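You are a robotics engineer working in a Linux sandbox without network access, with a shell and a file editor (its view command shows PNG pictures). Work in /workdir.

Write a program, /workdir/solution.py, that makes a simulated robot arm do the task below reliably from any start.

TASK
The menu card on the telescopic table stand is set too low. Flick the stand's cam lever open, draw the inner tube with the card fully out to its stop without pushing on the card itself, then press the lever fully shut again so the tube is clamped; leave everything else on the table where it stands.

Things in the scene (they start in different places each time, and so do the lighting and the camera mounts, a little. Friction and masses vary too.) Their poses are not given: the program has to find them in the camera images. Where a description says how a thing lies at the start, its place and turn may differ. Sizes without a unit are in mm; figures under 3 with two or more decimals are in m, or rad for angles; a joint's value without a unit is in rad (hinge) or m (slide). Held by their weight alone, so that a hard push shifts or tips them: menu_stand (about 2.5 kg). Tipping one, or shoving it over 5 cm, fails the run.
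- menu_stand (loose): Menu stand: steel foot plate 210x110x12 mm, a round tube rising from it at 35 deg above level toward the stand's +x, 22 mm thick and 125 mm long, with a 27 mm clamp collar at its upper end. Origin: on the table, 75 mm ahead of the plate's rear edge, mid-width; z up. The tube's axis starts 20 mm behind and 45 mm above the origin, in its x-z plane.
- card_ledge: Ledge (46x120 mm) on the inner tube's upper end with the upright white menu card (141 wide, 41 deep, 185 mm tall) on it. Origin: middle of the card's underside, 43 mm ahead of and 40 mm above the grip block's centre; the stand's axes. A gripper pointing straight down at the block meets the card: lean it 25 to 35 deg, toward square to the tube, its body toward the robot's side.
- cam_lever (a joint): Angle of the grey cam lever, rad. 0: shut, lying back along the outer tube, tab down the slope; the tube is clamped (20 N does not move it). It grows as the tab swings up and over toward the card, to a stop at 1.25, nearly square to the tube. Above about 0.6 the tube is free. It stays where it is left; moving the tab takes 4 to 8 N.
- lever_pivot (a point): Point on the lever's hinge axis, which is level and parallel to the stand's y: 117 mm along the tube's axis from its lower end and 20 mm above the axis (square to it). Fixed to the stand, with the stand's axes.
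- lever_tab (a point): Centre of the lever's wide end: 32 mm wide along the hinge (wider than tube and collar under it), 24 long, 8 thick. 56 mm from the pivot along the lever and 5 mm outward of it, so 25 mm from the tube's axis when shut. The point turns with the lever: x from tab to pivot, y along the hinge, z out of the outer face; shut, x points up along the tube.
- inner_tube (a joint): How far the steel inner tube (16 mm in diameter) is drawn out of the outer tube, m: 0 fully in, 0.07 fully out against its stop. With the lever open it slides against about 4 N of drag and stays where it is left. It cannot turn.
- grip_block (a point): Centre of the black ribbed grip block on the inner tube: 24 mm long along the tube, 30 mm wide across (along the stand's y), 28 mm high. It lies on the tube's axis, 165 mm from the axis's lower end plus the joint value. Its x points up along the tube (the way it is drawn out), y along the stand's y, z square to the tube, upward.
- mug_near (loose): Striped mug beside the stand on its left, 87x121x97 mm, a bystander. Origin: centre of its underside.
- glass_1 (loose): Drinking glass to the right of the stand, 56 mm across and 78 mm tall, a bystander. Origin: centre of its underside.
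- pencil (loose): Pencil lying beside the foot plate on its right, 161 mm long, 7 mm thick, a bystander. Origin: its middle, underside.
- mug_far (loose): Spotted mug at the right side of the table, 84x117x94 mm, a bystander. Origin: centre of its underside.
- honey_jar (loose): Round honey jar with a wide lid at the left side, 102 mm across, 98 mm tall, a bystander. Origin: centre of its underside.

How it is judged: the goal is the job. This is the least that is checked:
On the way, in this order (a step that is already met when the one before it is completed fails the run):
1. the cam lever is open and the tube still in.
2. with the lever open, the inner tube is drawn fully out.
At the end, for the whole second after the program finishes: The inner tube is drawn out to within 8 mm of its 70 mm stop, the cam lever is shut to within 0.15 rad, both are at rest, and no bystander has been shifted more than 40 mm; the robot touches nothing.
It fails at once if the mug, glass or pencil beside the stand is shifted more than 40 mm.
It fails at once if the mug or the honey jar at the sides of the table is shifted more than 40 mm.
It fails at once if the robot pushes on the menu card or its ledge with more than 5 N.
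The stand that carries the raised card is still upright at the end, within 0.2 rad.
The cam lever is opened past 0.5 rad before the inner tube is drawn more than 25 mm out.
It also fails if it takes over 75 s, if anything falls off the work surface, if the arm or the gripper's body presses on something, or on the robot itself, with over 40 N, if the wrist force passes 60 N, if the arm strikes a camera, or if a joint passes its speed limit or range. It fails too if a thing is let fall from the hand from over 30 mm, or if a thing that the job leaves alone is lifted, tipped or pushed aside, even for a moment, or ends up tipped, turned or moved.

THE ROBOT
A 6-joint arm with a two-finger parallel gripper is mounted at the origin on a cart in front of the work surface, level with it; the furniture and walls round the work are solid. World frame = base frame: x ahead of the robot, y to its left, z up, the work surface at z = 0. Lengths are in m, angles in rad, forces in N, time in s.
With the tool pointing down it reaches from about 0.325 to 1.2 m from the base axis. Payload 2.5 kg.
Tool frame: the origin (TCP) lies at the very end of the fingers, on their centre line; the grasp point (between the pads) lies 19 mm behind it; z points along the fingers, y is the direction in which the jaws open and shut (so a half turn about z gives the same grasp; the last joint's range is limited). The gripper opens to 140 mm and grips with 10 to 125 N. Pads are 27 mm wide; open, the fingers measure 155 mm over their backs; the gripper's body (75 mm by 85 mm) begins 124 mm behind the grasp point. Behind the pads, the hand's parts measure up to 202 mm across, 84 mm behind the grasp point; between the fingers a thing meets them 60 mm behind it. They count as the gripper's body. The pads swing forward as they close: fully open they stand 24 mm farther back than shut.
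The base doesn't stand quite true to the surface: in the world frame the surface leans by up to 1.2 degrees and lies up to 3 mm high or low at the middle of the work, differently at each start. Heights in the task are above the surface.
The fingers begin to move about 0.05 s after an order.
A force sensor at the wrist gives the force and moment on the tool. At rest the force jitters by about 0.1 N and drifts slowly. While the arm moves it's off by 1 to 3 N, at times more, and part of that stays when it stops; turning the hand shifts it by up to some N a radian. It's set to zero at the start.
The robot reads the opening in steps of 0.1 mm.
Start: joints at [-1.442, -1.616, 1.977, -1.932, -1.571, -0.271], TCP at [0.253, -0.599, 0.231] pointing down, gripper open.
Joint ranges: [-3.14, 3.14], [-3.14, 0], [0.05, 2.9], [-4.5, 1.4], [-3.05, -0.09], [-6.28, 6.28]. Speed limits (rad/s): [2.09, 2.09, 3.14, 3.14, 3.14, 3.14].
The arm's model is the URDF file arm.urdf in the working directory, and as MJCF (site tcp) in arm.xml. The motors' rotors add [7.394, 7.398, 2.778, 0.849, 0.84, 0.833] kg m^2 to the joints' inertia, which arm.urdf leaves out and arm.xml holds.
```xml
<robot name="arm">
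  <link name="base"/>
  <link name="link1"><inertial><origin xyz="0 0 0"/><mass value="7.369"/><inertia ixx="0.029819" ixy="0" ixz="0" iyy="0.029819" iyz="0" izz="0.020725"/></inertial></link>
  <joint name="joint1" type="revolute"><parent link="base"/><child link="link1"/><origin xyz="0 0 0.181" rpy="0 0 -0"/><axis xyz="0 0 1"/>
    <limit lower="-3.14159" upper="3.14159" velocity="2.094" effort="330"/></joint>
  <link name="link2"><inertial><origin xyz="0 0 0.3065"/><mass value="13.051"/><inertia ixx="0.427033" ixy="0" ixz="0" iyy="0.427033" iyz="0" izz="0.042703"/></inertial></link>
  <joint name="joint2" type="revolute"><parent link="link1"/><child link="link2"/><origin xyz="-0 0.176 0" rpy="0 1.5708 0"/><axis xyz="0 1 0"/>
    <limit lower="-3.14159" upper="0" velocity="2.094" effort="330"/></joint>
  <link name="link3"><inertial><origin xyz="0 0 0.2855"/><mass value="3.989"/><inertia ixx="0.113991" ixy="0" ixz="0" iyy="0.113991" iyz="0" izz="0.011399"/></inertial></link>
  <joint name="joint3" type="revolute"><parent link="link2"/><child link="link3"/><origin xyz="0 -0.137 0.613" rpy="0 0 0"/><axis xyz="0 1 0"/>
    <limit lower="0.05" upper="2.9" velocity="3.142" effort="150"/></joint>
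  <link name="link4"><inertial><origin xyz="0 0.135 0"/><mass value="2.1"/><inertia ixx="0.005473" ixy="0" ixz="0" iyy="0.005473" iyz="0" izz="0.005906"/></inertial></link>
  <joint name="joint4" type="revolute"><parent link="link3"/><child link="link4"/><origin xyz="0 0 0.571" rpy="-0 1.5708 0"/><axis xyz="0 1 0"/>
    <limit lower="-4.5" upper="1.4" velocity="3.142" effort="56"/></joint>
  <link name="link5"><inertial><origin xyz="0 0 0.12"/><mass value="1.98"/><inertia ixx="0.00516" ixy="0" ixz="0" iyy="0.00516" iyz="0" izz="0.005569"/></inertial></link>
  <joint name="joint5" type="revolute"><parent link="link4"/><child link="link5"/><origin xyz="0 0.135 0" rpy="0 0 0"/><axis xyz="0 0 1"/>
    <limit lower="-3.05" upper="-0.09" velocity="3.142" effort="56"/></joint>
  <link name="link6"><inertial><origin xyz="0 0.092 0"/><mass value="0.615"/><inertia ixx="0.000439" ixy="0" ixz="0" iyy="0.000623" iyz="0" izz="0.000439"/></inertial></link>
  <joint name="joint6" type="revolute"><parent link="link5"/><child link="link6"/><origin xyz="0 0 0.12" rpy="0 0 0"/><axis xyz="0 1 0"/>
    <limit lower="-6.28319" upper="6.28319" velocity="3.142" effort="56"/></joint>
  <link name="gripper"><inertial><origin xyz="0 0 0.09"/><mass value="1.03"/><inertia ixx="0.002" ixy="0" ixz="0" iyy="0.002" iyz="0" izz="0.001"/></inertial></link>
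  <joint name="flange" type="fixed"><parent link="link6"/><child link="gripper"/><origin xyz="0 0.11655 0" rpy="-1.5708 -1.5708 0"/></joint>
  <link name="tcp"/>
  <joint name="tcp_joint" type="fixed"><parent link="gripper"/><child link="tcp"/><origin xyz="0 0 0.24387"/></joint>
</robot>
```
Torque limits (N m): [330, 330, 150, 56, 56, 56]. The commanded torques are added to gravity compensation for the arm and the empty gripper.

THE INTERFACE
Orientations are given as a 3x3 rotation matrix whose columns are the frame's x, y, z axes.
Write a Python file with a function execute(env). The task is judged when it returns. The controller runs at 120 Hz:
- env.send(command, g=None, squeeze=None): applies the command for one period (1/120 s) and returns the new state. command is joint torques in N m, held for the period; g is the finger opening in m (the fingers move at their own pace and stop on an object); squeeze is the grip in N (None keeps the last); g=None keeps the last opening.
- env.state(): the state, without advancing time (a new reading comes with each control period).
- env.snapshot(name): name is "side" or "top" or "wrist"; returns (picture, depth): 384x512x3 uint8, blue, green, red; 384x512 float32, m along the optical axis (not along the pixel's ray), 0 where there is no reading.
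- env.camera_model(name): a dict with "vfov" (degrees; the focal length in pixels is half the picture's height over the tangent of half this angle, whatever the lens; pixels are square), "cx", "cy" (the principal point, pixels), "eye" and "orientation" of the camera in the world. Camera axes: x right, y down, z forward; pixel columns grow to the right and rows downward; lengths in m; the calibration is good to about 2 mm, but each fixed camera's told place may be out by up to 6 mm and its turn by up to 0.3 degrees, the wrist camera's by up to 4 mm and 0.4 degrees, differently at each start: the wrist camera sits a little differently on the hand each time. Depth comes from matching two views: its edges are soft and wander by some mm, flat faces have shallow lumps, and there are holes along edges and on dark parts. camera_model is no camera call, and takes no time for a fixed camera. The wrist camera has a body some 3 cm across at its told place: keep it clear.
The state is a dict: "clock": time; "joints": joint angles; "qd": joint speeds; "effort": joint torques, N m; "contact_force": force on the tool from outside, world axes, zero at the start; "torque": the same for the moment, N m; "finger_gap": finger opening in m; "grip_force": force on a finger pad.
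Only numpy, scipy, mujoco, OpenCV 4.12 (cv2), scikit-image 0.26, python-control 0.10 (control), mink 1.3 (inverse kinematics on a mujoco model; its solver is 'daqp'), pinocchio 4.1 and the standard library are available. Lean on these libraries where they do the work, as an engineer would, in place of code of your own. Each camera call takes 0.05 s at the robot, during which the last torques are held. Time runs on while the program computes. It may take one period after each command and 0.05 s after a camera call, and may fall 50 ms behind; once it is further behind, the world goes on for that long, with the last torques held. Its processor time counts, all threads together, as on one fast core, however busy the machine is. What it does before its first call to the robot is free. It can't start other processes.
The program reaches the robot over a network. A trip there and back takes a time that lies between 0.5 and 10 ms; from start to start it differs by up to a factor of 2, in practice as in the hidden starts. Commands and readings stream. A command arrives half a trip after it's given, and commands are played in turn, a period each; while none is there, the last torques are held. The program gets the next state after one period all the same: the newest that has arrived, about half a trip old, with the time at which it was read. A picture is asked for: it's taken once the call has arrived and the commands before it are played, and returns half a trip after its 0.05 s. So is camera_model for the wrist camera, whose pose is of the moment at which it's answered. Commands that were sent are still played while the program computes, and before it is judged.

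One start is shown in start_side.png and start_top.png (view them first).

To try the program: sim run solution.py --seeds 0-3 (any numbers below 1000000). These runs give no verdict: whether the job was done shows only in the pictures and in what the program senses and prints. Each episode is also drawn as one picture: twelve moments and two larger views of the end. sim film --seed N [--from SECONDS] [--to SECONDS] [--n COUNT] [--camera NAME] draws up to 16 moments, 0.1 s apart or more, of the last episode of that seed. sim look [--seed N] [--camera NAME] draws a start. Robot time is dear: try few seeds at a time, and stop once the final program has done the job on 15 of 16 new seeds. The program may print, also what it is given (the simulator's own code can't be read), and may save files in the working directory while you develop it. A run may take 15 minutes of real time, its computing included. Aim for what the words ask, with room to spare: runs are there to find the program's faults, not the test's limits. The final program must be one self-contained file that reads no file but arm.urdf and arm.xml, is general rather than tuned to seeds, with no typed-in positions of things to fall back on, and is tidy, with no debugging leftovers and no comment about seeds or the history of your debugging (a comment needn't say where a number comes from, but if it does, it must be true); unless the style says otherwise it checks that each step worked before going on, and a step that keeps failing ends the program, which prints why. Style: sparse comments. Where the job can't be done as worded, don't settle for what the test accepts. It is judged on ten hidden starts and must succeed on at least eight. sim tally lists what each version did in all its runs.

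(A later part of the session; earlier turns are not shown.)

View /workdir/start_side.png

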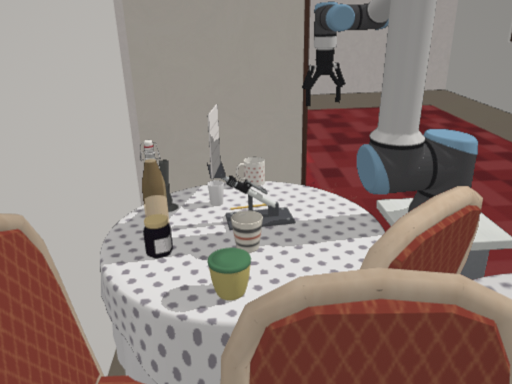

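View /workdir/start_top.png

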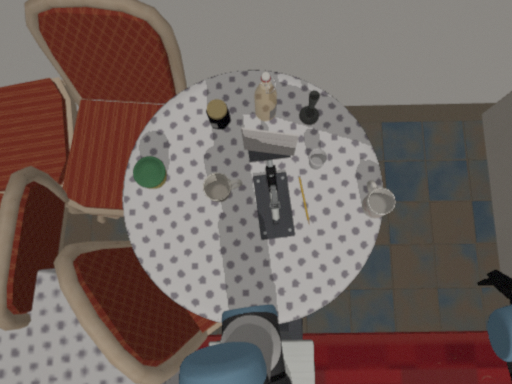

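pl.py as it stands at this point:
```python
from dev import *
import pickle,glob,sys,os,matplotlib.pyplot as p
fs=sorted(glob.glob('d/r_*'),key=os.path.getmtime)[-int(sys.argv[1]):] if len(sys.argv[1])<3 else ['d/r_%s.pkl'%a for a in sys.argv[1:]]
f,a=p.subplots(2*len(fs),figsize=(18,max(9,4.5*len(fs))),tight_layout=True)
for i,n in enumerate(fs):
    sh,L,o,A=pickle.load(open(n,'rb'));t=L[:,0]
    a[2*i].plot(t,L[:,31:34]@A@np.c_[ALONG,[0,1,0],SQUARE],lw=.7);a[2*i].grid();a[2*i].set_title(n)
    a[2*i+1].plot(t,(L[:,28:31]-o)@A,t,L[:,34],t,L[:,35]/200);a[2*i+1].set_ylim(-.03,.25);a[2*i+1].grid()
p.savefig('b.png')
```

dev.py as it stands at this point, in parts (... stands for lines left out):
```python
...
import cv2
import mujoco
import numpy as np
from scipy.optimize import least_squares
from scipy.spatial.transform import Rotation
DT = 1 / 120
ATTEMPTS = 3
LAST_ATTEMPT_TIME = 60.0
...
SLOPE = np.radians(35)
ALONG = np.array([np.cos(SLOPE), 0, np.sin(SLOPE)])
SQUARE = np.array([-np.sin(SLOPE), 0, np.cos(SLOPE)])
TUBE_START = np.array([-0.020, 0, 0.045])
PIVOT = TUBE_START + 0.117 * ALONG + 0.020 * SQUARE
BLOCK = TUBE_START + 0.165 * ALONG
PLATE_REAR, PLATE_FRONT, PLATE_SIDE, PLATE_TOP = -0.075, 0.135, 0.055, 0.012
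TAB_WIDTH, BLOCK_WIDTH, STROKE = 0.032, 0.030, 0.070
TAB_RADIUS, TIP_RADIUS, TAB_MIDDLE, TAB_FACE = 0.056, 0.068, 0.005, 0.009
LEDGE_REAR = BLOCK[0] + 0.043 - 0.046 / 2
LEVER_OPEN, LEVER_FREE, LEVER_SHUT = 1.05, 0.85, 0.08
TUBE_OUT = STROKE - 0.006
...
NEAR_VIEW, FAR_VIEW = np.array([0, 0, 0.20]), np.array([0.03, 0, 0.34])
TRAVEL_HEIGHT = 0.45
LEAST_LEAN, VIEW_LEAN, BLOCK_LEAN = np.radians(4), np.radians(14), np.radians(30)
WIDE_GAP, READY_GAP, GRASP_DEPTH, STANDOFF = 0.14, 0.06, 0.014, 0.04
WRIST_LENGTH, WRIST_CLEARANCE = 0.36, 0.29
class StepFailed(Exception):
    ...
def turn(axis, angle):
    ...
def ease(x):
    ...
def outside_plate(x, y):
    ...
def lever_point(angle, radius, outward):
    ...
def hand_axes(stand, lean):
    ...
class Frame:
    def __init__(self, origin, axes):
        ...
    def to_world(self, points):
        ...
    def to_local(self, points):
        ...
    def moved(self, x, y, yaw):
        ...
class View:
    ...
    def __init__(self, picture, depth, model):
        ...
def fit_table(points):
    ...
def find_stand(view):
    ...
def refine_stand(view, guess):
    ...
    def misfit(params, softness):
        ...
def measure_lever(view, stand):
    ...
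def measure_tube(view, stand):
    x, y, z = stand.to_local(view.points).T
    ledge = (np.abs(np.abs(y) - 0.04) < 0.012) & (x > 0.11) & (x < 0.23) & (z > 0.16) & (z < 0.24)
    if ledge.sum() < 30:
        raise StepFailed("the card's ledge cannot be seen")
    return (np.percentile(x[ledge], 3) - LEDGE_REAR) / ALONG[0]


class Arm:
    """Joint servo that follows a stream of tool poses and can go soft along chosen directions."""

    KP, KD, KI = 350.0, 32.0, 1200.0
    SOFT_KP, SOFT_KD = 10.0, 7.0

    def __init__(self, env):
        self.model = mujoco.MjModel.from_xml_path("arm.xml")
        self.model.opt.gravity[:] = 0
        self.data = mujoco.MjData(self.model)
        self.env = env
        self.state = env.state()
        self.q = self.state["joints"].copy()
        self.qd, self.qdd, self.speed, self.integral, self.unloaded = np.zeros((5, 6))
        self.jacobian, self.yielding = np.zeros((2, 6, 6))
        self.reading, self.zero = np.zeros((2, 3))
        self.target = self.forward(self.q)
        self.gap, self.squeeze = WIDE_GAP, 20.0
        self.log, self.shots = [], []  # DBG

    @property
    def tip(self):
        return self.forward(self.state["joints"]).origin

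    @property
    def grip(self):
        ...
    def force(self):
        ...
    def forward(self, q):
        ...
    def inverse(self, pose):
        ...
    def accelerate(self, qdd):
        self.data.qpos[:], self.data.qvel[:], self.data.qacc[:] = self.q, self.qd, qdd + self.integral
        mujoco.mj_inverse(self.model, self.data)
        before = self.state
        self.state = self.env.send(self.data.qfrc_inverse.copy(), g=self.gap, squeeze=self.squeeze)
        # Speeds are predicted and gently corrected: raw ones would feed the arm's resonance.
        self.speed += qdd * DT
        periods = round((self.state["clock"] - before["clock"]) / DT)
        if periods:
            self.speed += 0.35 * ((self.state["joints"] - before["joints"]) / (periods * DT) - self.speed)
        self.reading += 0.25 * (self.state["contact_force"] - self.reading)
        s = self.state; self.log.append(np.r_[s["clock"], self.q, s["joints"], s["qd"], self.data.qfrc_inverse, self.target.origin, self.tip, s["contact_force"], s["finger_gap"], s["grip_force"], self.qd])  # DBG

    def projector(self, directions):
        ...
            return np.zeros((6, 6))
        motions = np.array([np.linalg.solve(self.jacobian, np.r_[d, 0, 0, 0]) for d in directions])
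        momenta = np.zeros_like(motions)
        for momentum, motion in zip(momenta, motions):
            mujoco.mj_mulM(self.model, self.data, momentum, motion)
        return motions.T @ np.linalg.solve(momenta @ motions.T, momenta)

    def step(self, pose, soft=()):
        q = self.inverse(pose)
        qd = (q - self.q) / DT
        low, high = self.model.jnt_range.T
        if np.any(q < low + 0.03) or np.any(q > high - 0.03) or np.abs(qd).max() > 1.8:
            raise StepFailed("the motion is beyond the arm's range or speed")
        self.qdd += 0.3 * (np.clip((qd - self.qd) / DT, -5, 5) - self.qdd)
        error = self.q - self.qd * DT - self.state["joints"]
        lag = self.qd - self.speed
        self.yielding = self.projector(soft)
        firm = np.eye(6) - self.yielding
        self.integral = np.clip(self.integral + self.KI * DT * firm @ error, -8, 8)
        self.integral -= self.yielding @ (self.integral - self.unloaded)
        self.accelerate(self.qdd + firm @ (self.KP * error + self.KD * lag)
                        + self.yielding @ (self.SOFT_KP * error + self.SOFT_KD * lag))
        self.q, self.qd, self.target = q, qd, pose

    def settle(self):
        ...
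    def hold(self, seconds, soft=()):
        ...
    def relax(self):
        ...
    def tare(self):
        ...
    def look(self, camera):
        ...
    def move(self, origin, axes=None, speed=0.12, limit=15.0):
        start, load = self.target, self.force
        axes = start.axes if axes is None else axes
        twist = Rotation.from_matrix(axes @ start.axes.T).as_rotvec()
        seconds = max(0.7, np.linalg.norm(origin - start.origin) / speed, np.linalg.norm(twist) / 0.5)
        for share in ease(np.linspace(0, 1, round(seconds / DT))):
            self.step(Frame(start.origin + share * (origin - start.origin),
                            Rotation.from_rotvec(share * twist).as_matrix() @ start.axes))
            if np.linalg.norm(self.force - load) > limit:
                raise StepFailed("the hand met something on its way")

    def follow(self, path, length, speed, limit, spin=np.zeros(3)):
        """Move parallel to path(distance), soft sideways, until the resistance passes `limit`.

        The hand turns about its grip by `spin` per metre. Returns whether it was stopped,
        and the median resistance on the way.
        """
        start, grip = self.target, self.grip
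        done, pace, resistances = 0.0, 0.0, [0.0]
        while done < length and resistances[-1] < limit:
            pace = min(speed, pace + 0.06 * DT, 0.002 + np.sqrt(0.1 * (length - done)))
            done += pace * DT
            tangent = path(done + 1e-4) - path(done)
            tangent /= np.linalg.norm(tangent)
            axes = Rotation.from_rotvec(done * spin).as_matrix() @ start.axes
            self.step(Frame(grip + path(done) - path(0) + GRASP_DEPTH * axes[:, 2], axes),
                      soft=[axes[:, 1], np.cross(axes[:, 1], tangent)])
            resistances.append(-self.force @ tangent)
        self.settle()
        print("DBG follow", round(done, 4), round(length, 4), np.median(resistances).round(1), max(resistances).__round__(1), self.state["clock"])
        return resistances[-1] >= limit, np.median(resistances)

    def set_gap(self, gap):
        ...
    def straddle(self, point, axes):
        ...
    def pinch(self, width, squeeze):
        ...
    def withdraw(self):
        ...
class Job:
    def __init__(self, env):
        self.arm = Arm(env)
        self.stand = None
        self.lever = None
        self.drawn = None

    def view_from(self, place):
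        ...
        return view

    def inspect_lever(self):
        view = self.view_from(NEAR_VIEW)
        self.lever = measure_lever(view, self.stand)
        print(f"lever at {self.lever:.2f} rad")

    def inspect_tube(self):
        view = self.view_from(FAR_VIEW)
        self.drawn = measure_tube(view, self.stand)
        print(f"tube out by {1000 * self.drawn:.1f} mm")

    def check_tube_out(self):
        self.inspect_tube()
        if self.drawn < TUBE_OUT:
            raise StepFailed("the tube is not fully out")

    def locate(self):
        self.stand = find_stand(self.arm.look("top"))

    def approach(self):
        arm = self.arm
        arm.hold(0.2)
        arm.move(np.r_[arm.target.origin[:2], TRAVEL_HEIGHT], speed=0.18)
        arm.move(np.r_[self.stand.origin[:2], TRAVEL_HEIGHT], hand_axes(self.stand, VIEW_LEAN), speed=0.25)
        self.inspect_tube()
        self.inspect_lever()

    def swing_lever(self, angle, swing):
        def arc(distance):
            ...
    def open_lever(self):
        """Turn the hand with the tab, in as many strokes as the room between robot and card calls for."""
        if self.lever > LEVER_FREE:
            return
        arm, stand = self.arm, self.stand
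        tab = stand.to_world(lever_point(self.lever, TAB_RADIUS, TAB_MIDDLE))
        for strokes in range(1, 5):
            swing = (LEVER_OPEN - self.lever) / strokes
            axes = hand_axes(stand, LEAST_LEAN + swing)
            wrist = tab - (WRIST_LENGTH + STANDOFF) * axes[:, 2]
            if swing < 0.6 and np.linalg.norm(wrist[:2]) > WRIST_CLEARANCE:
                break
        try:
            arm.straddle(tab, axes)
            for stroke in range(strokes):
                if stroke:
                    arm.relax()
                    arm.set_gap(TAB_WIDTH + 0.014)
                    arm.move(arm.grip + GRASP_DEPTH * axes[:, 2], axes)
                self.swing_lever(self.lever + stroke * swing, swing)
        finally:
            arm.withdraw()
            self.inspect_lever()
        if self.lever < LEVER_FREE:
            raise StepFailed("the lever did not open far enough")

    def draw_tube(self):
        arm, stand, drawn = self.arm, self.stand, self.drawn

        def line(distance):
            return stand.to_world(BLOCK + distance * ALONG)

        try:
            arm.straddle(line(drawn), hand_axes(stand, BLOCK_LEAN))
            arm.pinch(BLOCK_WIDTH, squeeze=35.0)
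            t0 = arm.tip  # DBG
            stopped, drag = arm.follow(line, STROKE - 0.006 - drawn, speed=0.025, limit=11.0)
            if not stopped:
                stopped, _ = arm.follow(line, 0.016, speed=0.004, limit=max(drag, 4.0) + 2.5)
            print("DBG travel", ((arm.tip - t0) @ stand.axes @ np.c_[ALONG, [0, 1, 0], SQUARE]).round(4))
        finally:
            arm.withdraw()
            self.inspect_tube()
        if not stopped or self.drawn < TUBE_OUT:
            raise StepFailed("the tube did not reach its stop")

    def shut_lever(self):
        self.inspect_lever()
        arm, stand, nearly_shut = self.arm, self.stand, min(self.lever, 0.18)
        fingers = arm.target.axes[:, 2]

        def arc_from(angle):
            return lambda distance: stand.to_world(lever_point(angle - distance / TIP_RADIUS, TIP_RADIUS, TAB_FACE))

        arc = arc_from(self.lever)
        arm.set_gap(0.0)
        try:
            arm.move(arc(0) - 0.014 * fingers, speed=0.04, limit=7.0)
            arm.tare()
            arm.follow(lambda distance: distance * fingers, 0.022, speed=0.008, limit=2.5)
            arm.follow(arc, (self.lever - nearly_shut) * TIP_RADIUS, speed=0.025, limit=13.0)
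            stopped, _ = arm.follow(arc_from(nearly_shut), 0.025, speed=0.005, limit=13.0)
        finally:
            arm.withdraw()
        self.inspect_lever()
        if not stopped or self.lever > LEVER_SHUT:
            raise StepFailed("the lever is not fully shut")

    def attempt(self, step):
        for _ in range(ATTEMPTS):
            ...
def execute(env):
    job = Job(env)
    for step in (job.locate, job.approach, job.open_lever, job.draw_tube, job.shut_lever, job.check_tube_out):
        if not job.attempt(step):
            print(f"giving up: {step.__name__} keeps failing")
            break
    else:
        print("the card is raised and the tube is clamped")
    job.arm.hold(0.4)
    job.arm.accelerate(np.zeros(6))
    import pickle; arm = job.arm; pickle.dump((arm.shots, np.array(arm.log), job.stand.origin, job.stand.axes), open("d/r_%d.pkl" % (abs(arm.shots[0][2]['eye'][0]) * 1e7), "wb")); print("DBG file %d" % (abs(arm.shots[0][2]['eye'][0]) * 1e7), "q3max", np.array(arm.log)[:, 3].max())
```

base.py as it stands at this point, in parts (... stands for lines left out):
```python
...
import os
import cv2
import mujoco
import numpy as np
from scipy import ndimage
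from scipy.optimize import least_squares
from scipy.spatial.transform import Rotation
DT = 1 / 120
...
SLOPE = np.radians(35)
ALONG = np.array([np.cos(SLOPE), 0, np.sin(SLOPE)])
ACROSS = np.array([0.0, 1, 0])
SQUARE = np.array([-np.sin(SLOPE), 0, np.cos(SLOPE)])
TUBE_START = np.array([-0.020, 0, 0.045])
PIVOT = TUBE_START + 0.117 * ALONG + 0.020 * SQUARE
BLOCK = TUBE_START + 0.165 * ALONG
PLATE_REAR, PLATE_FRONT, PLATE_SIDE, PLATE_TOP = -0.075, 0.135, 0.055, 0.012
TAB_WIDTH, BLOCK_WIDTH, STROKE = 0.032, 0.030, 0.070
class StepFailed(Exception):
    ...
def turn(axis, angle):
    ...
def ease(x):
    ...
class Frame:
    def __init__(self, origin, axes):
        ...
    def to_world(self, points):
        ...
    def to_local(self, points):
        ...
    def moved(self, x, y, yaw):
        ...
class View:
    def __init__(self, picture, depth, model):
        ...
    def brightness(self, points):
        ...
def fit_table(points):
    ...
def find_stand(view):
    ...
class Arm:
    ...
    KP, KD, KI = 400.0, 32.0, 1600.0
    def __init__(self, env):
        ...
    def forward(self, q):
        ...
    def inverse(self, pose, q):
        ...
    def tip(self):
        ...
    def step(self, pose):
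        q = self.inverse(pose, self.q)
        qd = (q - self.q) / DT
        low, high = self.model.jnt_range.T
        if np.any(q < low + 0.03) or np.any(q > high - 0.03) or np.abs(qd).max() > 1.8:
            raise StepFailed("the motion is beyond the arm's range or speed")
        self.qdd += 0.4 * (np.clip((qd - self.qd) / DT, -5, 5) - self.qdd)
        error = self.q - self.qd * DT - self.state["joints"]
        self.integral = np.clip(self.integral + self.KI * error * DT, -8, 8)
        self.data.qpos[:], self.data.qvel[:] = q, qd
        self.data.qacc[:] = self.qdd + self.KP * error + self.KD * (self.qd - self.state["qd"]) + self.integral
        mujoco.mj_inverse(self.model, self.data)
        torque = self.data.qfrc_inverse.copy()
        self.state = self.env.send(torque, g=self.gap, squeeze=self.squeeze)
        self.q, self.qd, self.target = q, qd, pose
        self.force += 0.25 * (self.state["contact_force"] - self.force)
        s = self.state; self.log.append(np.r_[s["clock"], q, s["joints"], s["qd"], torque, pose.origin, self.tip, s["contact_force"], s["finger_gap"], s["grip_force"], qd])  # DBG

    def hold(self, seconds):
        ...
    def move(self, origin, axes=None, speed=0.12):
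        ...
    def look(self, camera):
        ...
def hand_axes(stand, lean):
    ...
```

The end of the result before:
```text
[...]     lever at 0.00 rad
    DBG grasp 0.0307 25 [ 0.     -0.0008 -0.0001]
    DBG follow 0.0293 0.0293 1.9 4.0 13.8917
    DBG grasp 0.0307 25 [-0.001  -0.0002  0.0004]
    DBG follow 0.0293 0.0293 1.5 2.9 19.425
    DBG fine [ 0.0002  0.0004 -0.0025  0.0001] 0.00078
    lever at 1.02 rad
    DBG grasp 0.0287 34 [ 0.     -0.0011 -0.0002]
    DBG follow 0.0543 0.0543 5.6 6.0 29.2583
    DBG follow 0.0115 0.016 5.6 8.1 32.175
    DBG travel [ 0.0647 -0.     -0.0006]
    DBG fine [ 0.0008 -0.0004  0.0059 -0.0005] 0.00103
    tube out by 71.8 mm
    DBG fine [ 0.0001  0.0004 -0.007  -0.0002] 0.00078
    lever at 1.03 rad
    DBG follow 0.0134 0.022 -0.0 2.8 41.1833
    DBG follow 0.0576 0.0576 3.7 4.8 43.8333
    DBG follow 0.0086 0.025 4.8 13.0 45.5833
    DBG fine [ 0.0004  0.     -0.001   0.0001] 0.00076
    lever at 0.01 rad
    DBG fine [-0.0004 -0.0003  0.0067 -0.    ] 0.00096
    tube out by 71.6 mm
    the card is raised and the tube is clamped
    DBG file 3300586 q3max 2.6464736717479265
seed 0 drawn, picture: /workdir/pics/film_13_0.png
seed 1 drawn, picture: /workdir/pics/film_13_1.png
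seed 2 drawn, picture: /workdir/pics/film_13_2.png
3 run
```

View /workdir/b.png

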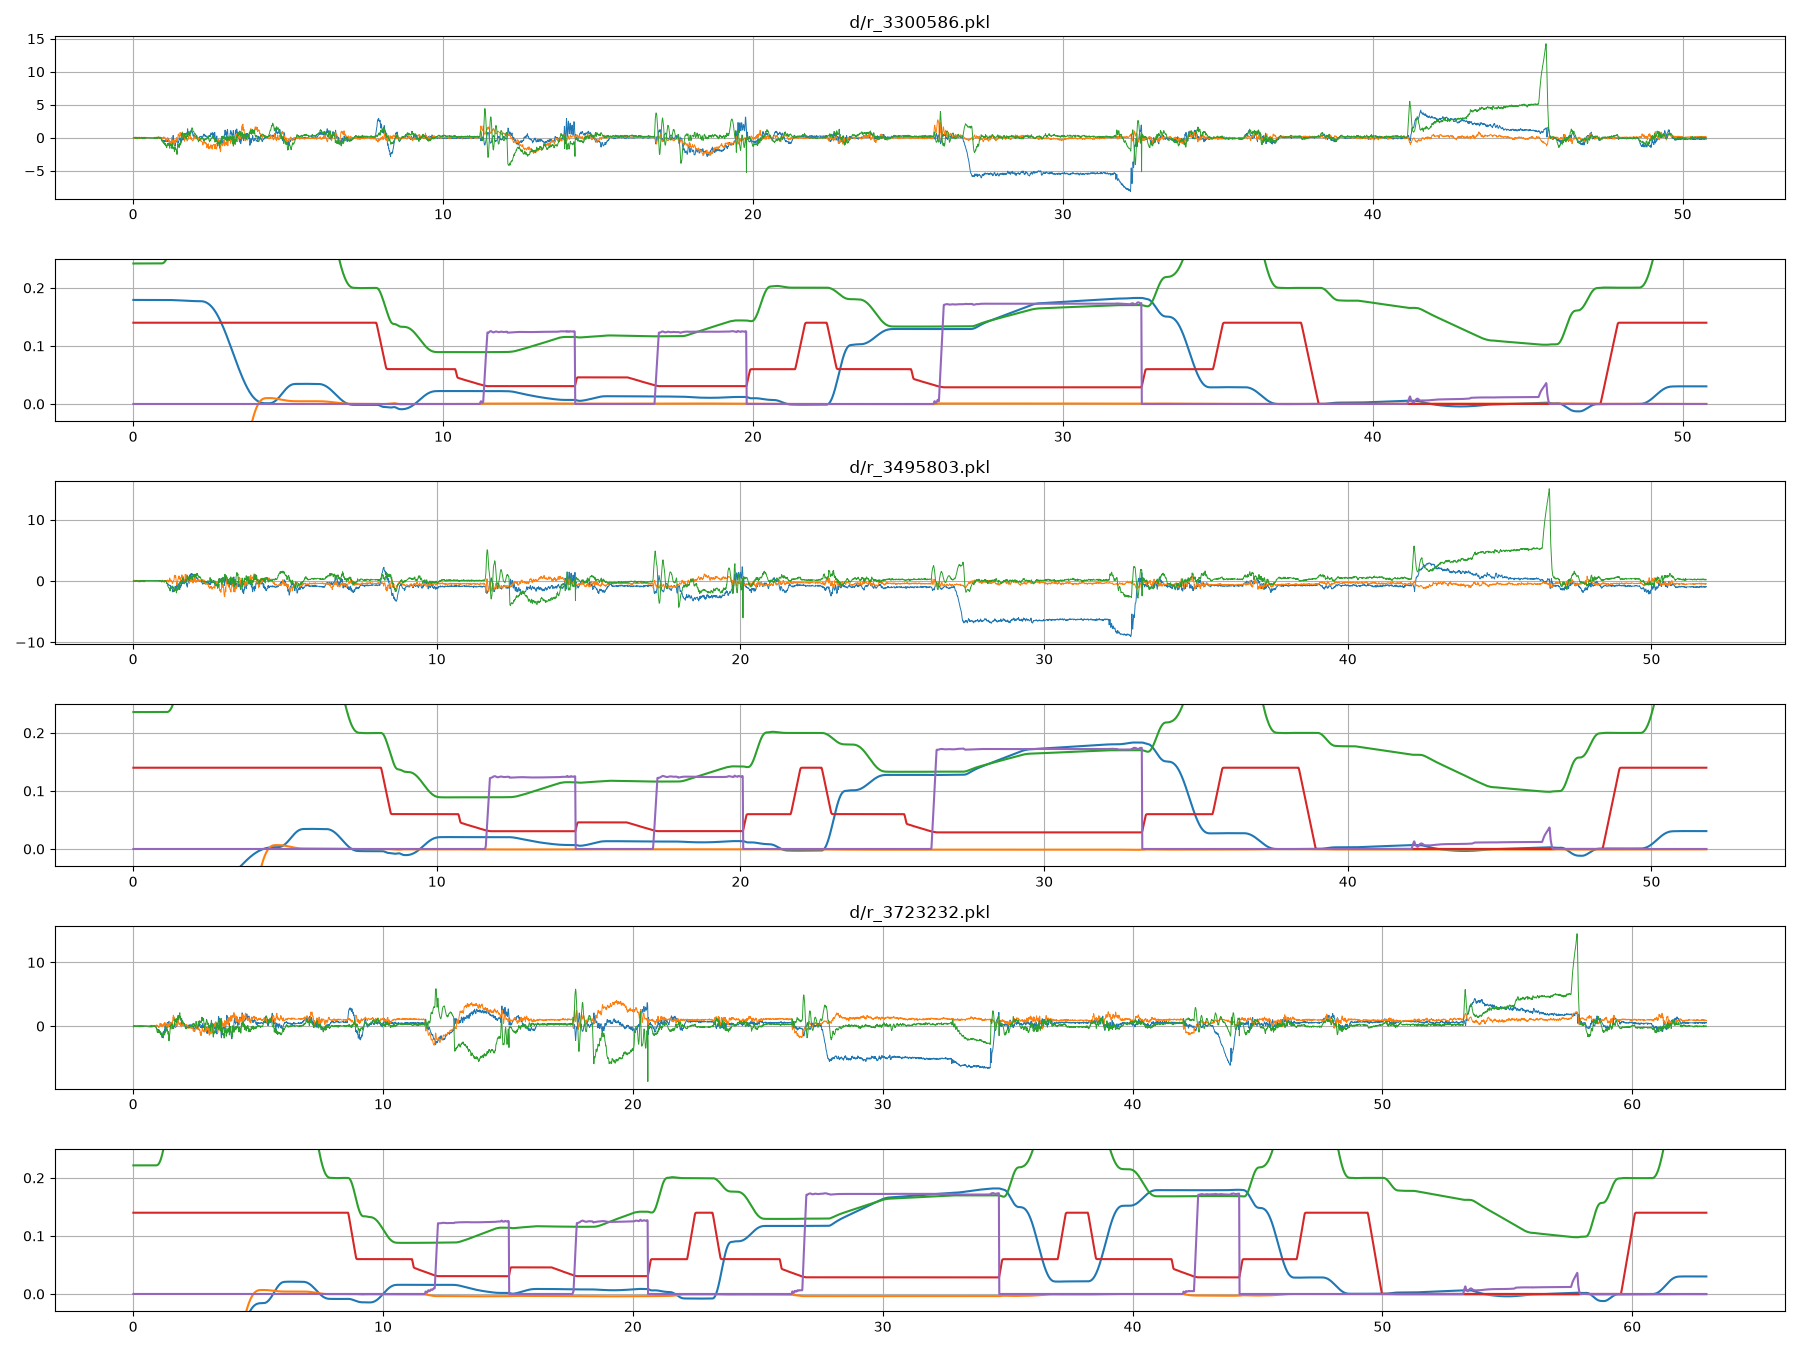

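```bash
cd /workdir; python3 - <<'E'
from dev import *
import pickle,glob
from scipy.ndimage import gaussian_filter1d as g
np.set_printoptions(precision=2,suppress=True)
m=mujoco.MjModel.from_xml_path('arm.xml');m.opt.gravity[:]=0;d=mujoco.MjData(m)
for n in glob.glob('d/r_*'):
    sh,L,o,A=pickle.load(open(n,'rb'));q=L[:,7:13];v=np.gradient(g(q,6,axis=0),axis=0)*120;a=np.gradient(v,axis=0)*120;T=g(L[:,19:25],6,axis=0);R=[]
    for i in range(len(q)):
        d.qpos[:],d.qvel[:],d.qacc[:]=q[i],v[i],a[i];mujoco.mj_inverse(m,d);R.append(T[i-1]-d.qfrc_inverse)
    R=np.array(R);k=g(1.*((L[:,35]>0)|(np.gradient(L[:,0])>.01)),8)==0
    print(np.array([np.linalg.lstsq(np.c_[v[k,j],np.tanh(v[k,j]/.01),np.ones(k.sum())],R[k,j],rcond=None)[0] for j in range(6)]).T,R[k].std(0))
    k=(L[:,0]>12.3)&(L[:,0]<14.5);print('swing qd',abs(v[k]).max(0),'max',abs(v).max(0),L[abs(v).argmax(0),0])
E
sim film --seed 1 --from 10 --to 35 --n 12
```

View /workdir/pics/film_13_1.png

```text
[[ 5.18  5.91  2.32  0.66  0.66  0.57]
 [-0.   -0.07 -0.05 -0.01 -0.01 -0.  ]
 [-0.    0.01  0.   -0.    0.   -0.  ]] [0.82 0.66 0.38 0.22 0.05 0.06]
swing qd [0.1  0.16 0.2  0.6  0.16 0.06] max [0.92 0.42 0.73 1.71 0.46 0.65] [3.42 2.94 8.12 8.17 8.18 3.45]
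[[ 5.14  5.7   2.3   0.66  0.65  0.59]
 [-0.02 -0.06 -0.05 -0.01 -0.   -0.  ]
 [-0.01  0.01 -0.   -0.   -0.   -0.  ]] [0.78 0.72 0.41 0.22 0.02 0.03]
swing qd [0.05 0.13 0.23 0.61 0.07 0.02] max [0.89 0.45 0.87 1.57 0.2  0.33] [3.75 3.22 8.46 8.48 8.5  3.87]
[[ 5.24  5.66  2.26  0.65  0.65  0.61]
 [-0.02 -0.08 -0.04 -0.01 -0.01 -0.  ]
 [-0.01  0.01 -0.   -0.   -0.    0.  ]] [0.91 0.78 0.38 0.2  0.07 0.06]
swing qd [0.19 0.14 0.23 0.42 0.27 0.11] max [0.92 0.45 0.87 1.05 0.76 0.46] [3.97 3.26 8.9  8.9  8.94 8.93]
picture: /workdir/pics/part_0_1.png
```

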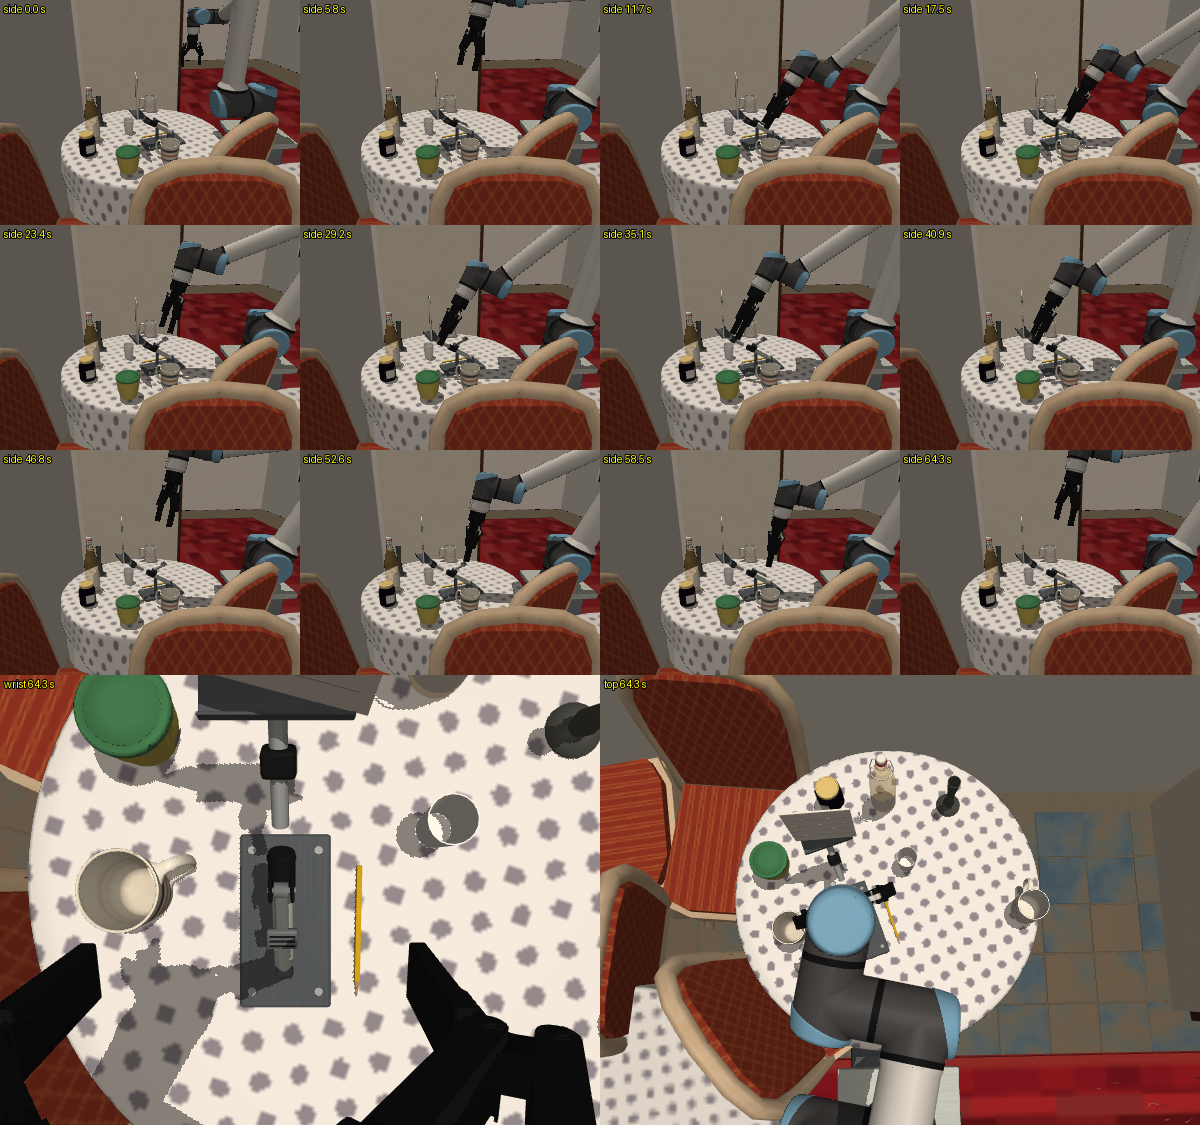

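```bash
cd /workdir; python3 - <<'E'
s=open('dev.py').read()
def r(a,b):
    global s
    assert s.count(a)==1,(a,s.count(a)); s=s.replace(a,b)
r("10.0, 7.0\n","10.0, 7.0\n    JOINT_DRAG = [5.2, 5.7, 2.3, 0.65, 0.65, 0.6]\n    TOP_SPEED = 0.8 * np.array([2.09, 2.09, 3.14, 3.14, 3.14, 3.14])\n")
r("gravity[:] = 0\n","gravity[:] = 0\n        self.model.dof_damping[:] = self.JOINT_DRAG\n")
r("np.abs(qd).max() > 1.8","np.any(np.abs(qd) > self.TOP_SPEED)")
r("self.reading, self.zero = np.zeros((2, 3))","self.reading, self.zero, self.preload = np.zeros((3, 3))")
r("        before = self.state\n","        torque = self.data.qfrc_inverse + self.preload @ self.jacobian[:3]\n        before = self.state\n")
r("send(self.data.qfrc_inverse.copy(),","send(torque,")
r("def step(self, pose, soft=()):","def step(self, pose, soft=(), preload=0.0):")
r("        lag = self.qd","        self.preload += 0.1 * (preload - self.preload)\n        lag = self.qd")
r("spin=np.zeros(3)):","spin=np.zeros(3), preload=0.0):")
r("tangent)])","tangent)], preload=preload)")
r('''by `spin` per metre. Returns whether it was stopped,
        and the median''','''by `spin` per metre and adds the sideways force `preload`.
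        Returns whether it was stopped, and the median''')
r("np.linalg.norm(twist) / 0.5)","0.5 + np.linalg.norm(twist) / 0.6)")
r('''            stopped, drag = arm.follow(line, STROKE - 0.006 - drawn, speed=0.025, limit=11.0)''','''            # Pulling square to the tube as well makes the load nearly vertical, so the stand does not slide.
            lift = 4.5 * stand.axes @ SQUARE
            stopped, drag = arm.follow(line, STROKE - 0.005 - drawn, speed=0.025, limit=10.0, preload=lift)''')
r("line, 0.016, speed=0.004, limit=max(drag, 4.0) + 2.5)","line, 0.015, speed=0.004, limit=max(drag, 5.0) + 2.0, preload=lift)")
r("        if not stopped or self.drawn < TUBE_OUT:","        if self.drawn < (TUBE_OUT if stopped else STROKE - 0.001):")
r('''        self.inspect_lever()
        if not stopped or self.lever''','''        self.inspect_all()
        if not stopped or self.lever''')
r('''    def check_tube_out(self):
        self.inspect_tube()
        if self.drawn < TUBE_OUT:
            raise StepFailed("the tube is not fully out")

''','')
r('''not fully shut")
''','''not fully shut")
        if self.drawn < TUBE_OUT:
            raise StepFailed("the tube slid back before it was clamped")
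''')
r(", job.check_tube_out","")
r('''        print(f"tube out by {1000 * self.drawn:.1f} mm")''','''        self.lever = measure_lever(view, self.stand)
        print(f"lever at {self.lever:.2f} rad, tube out by {1000 * self.drawn:.1f} mm")''')
s=s.replace("inspect_tube","inspect_all")
r("""        self.state = env.state()
""","""        self.state = env.state()
""")
r('''    @property
    def tip(self):
        return self.forward(self.state["joints"]).origin

''','''    tip = property(lambda self: self.forward(self.state["joints"]).origin)  # DBG
''')
r('''        self.inspect_all()
        self.inspect_lever()
''','''        self.inspect_all()
        self.first_place = self.stand.origin
        self.inspect_lever()
''')
r("        self.stand = None\n","        self.stand = None\n        self.first_place = None\n")
r('''        print("the card is raised and the tube is clamped")''','''        shift = np.linalg.norm(job.stand.origin - job.first_place)
        print(f"the card is raised and the tube is clamped; the stand is {1000 * shift:.1f} mm from where it was")''')
open('dev.py','w').write(s)
E
sim run dev.py --seeds 1,3,4,5; python3 pl.py 4
```

View /workdir/b.png

```text
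seed 1: ran (53.05 s, 0.28 s of it while the program computed)
  peaks (forces smoothed over 0.04 s; joint_speed as a share of its limit): {'wrist_N': 13.45, 'joint_speed': 0.44}
  printed:
    DBG coarse 0.7235415 [np.float64(0.49750000000000033), np.float64(0.09750000000000064), np.float64(0.3490658503988659)]
    DBG fine [-0.0005 -0.0045 -0.0361 -0.0004] 0.00096
    lever at 0.01 rad, tube out by 4.2 mm
    DBG fine [ 0.0001 -0.0003  0.0024 -0.    ] 0.00079
    lever at -0.00 rad
    DBG grasp 0.0307 24 [ 0.0002  0.0029 -0.0003]
    DBG follow 0.0295 0.0295 2.8 3.7 15.1167
    DBG grasp 0.0307 25 [-0.0005  0.0001 -0.    ]
    DBG follow 0.0295 0.0295 1.8 3.5 20.9833
    DBG fine [-0.0002  0.      0.0051  0.0001] 0.00081
    lever at 1.03 rad
    DBG grasp 0.0286 35 [ 0.0002  0.0025 -0.0004]
    DBG follow 0.0608 0.0608 5.3 5.7 31.2583
    DBG follow 0.0099 0.015 5.4 7.4 33.7583
    DBG travel [0.0696 0.0002 0.0001]
    DBG fine [-0.0002  0.001   0.0033 -0.0005] 0.00098
    lever at 1.03 rad, tube out by 71.4 mm
    DBG fine [ 0.0007 -0.0012  0.0042  0.    ] 0.00077
    lever at 1.03 rad
    DBG follow 0.0162 0.022 0.0 2.8 43.1083
    DBG follow 0.0579 0.0579 3.6 4.8 45.7667
    DBG follow 0.0086 0.025 4.9 13.2 47.525
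    DBG fine [-0.0008  0.0012 -0.0114 -0.0005] 0.00097
    lever at -0.01 rad, tube out by 71.4 mm
    the card is raised and the tube is clamped; the stand is 0.8 mm from where it was
    DBG file 3723232 q3max 2.735097687239701
seed 3: ran (55.61 s, 0.28 s of it while the program computed)
  peaks (forces smoothed over 0.04 s; joint_speed as a share of its limit): {'wrist_N': 13.48, 'joint_speed': 0.35}
  printed:
    DBG coarse 0.73119813 [np.float64(0.4675000000000003), np.float64(-0.057499999999999496), np.float64(0.0)]
    DBG fine [-0.001   0.0066  0.0614 -0.0003] 0.00104
    lever at 0.00 rad, tube out by 6.5 mm
    DBG fine [ 0.0005 -0.0007 -0.0041 -0.0002] 0.00078
    lever at -0.01 rad
    DBG grasp 0.0307 25 [ 0.      0.0006 -0.0001]
    DBG follow 0.0198 0.0198 4.0 6.1 13.775
    DBG grasp 0.0307 25 [-0.0008  0.0004  0.    ]
    DBG follow 0.0198 0.0198 2.5 4.6 18.825
    DBG grasp 0.0307 25 [-0.0008  0.0002  0.    ]
    DBG follow 0.0198 0.0198 1.4 3.5 23.875
    DBG fine [-0.0005  0.0001  0.0002 -0.0001] 0.00077
    lever at 1.04 rad
    DBG grasp 0.0286 35 [ 0.      0.0006 -0.0001]
    DBG follow 0.0585 0.0585 5.5 5.8 34.0667
    DBG follow 0.009 0.015 5.4 7.5 36.35
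    DBG travel [0.0665 0.0001 0.0002]
    DBG fine [-0.0002  0.0009  0.0053 -0.0002] 0.00099
    lever at 1.04 rad, tube out by 71.3 mm
    DBG fine [ 0.0003 -0.001  -0.0035 -0.0001] 0.00075
    lever at 1.04 rad
    DBG follow 0.0168 0.022 -0.1 2.7 45.8
    DBG follow 0.0588 0.0588 3.6 4.9 48.5
    DBG follow 0.0077 0.025 5.0 13.1 50.075
    DBG fine [ 0.0001  0.0007  0.0028 -0.0002] 0.00099
    lever at 0.02 rad, tube out by 70.4 mm
    the card is raised and the tube is clamped; the stand is 0.1 mm from where it was
    DBG file 3218993 q3max 2.7014545488189774
seed 4: ran (51.83 s, 0.3 s of it while the program computed)
  peaks (forces smoothed over 0.04 s; joint_speed as a share of its limit): {'wrist_N': 13.27, 'joint_speed': 0.5}
  printed:
    DBG coarse 0.6785065 [np.float64(0.5575000000000003), np.float64(0.0475000000000006), np.float64(-0.6283185307179586)]
    DBG fine [0.0054 0.0016 0.0355 0.0009] 0.00102
    lever at 0.02 rad, tube out by 11.6 mm
    DBG fine [ 0.0008 -0.0003 -0.0007  0.0008] 0.00079
    lever at 0.02 rad
    DBG grasp 0.0309 25 [-0.      0.0004  0.0001]
    DBG follow 0.0288 0.0288 3.4 4.7 14.9333
    DBG grasp 0.0309 25 [-0.0005 -0.0004  0.0001]
    DBG follow 0.0288 0.0288 2.2 3.1 20.75
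    DBG fine [ 0.0001 -0.0001  0.0039  0.0007] 0.00081
    lever at 1.04 rad
    DBG grasp 0.029 34 [ 0.      0.0009 -0.    ]
    DBG follow 0.0534 0.0534 5.4 5.8 30.725
    DBG follow 0.0119 0.015 5.5 7.4 33.7333
    DBG travel [ 0.0642 -0.0001  0.0001]
    DBG fine [-0.0014  0.0002  0.0019  0.0007] 0.00102
    lever at 1.04 rad, tube out by 73.6 mm
    DBG fine [ 0.0016 -0.     -0.0035  0.0007] 0.00079
    lever at 1.04 rad
    DBG follow 0.0093 0.022 0.0 2.7 42.2417
    DBG follow 0.0584 0.0584 3.6 5.1 44.925
    DBG follow 0.007 0.025 5.1 13.0 46.3583
    DBG fine [-0.0008 -0.0002  0.0062  0.0009] 0.00101
    lever at 0.01 rad, tube out by 72.2 mm
    the card is raised and the tube is clamped; the stand is 0.5 mm from where it was
    DBG file 3676636 q3max 2.56177814928692
seed 5: ran (55.32 s, 0.26 s of it while the program computed)
  peaks (forces smoothed over 0.04 s; joint_speed as a share of its limit): {'wrist_N': 13.13, 'joint_speed': 0.56}
  printed:
    DBG coarse 0.683212 [np.float64(0.42750000000000027), np.float64(0.13750000000000068), np.float64(0.0)]
    DBG fine [ 0.0016  0.0022 -0.0764 -0.0004] 0.00095
    lever at -0.01 rad, tube out by 13.3 mm
    DBG fine [ 0.0005 -0.0008  0.004   0.    ] 0.00081
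    lever at -0.00 rad
    DBG grasp 0.0307 25 [ 0.     -0.0008 -0.0001]
    DBG follow 0.0197 0.0196 4.3 8.0 14.225
    DBG grasp 0.0309 25 [-0.0008 -0.      0.0002]
    DBG follow 0.0197 0.0196 3.1 4.1 19.2583
    DBG grasp 0.0309 25 [-0.0008  0.0001  0.0002]
    DBG follow 0.0197 0.0196 2.4 3.6 24.2917
    DBG fine [-0.0003  0.0002 -0.0008 -0.0001] 0.00082
    lever at 1.05 rad
    DBG grasp 0.0287 34 [ 0.     -0.001  -0.0001]
    DBG follow 0.0517 0.0517 5.3 5.6 34.2
    DBG follow 0.0098 0.015 5.3 7.3 36.6917
    DBG travel [0.0604 0.0002 0.0001]
    DBG fine [-0.0002  0.0006 -0.0058 -0.0004] 0.00099
    lever at 1.05 rad, tube out by 71.1 mm
    DBG fine [ 0.0008 -0.0009  0.0107  0.    ] 0.0008
    lever at 1.04 rad
    DBG follow 0.0132 0.022 0.0 2.9 45.675
    DBG follow 0.0587 0.0587 3.8 5.3 48.3667
    DBG follow 0.0071 0.025 5.4 13.1 49.8167
    DBG fine [-0.0008  0.0009 -0.0083 -0.0002] 0.00101
    lever at 0.00 rad, tube out by 71.3 mm
    the card is raised and the tube is clamped; the stand is 0.1 mm from where it was
    DBG file 3260109 q3max 2.7066335460016004
seed 1 drawn, picture: /workdir/pics/film_17_1.png
seed 3 drawn, picture: /workdir/pics/film_17_3.png
seed 4 drawn, picture: /workdir/pics/film_17_4.png
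seed 5 drawn, picture: /workdir/pics/film_17_5.png
4 run
```

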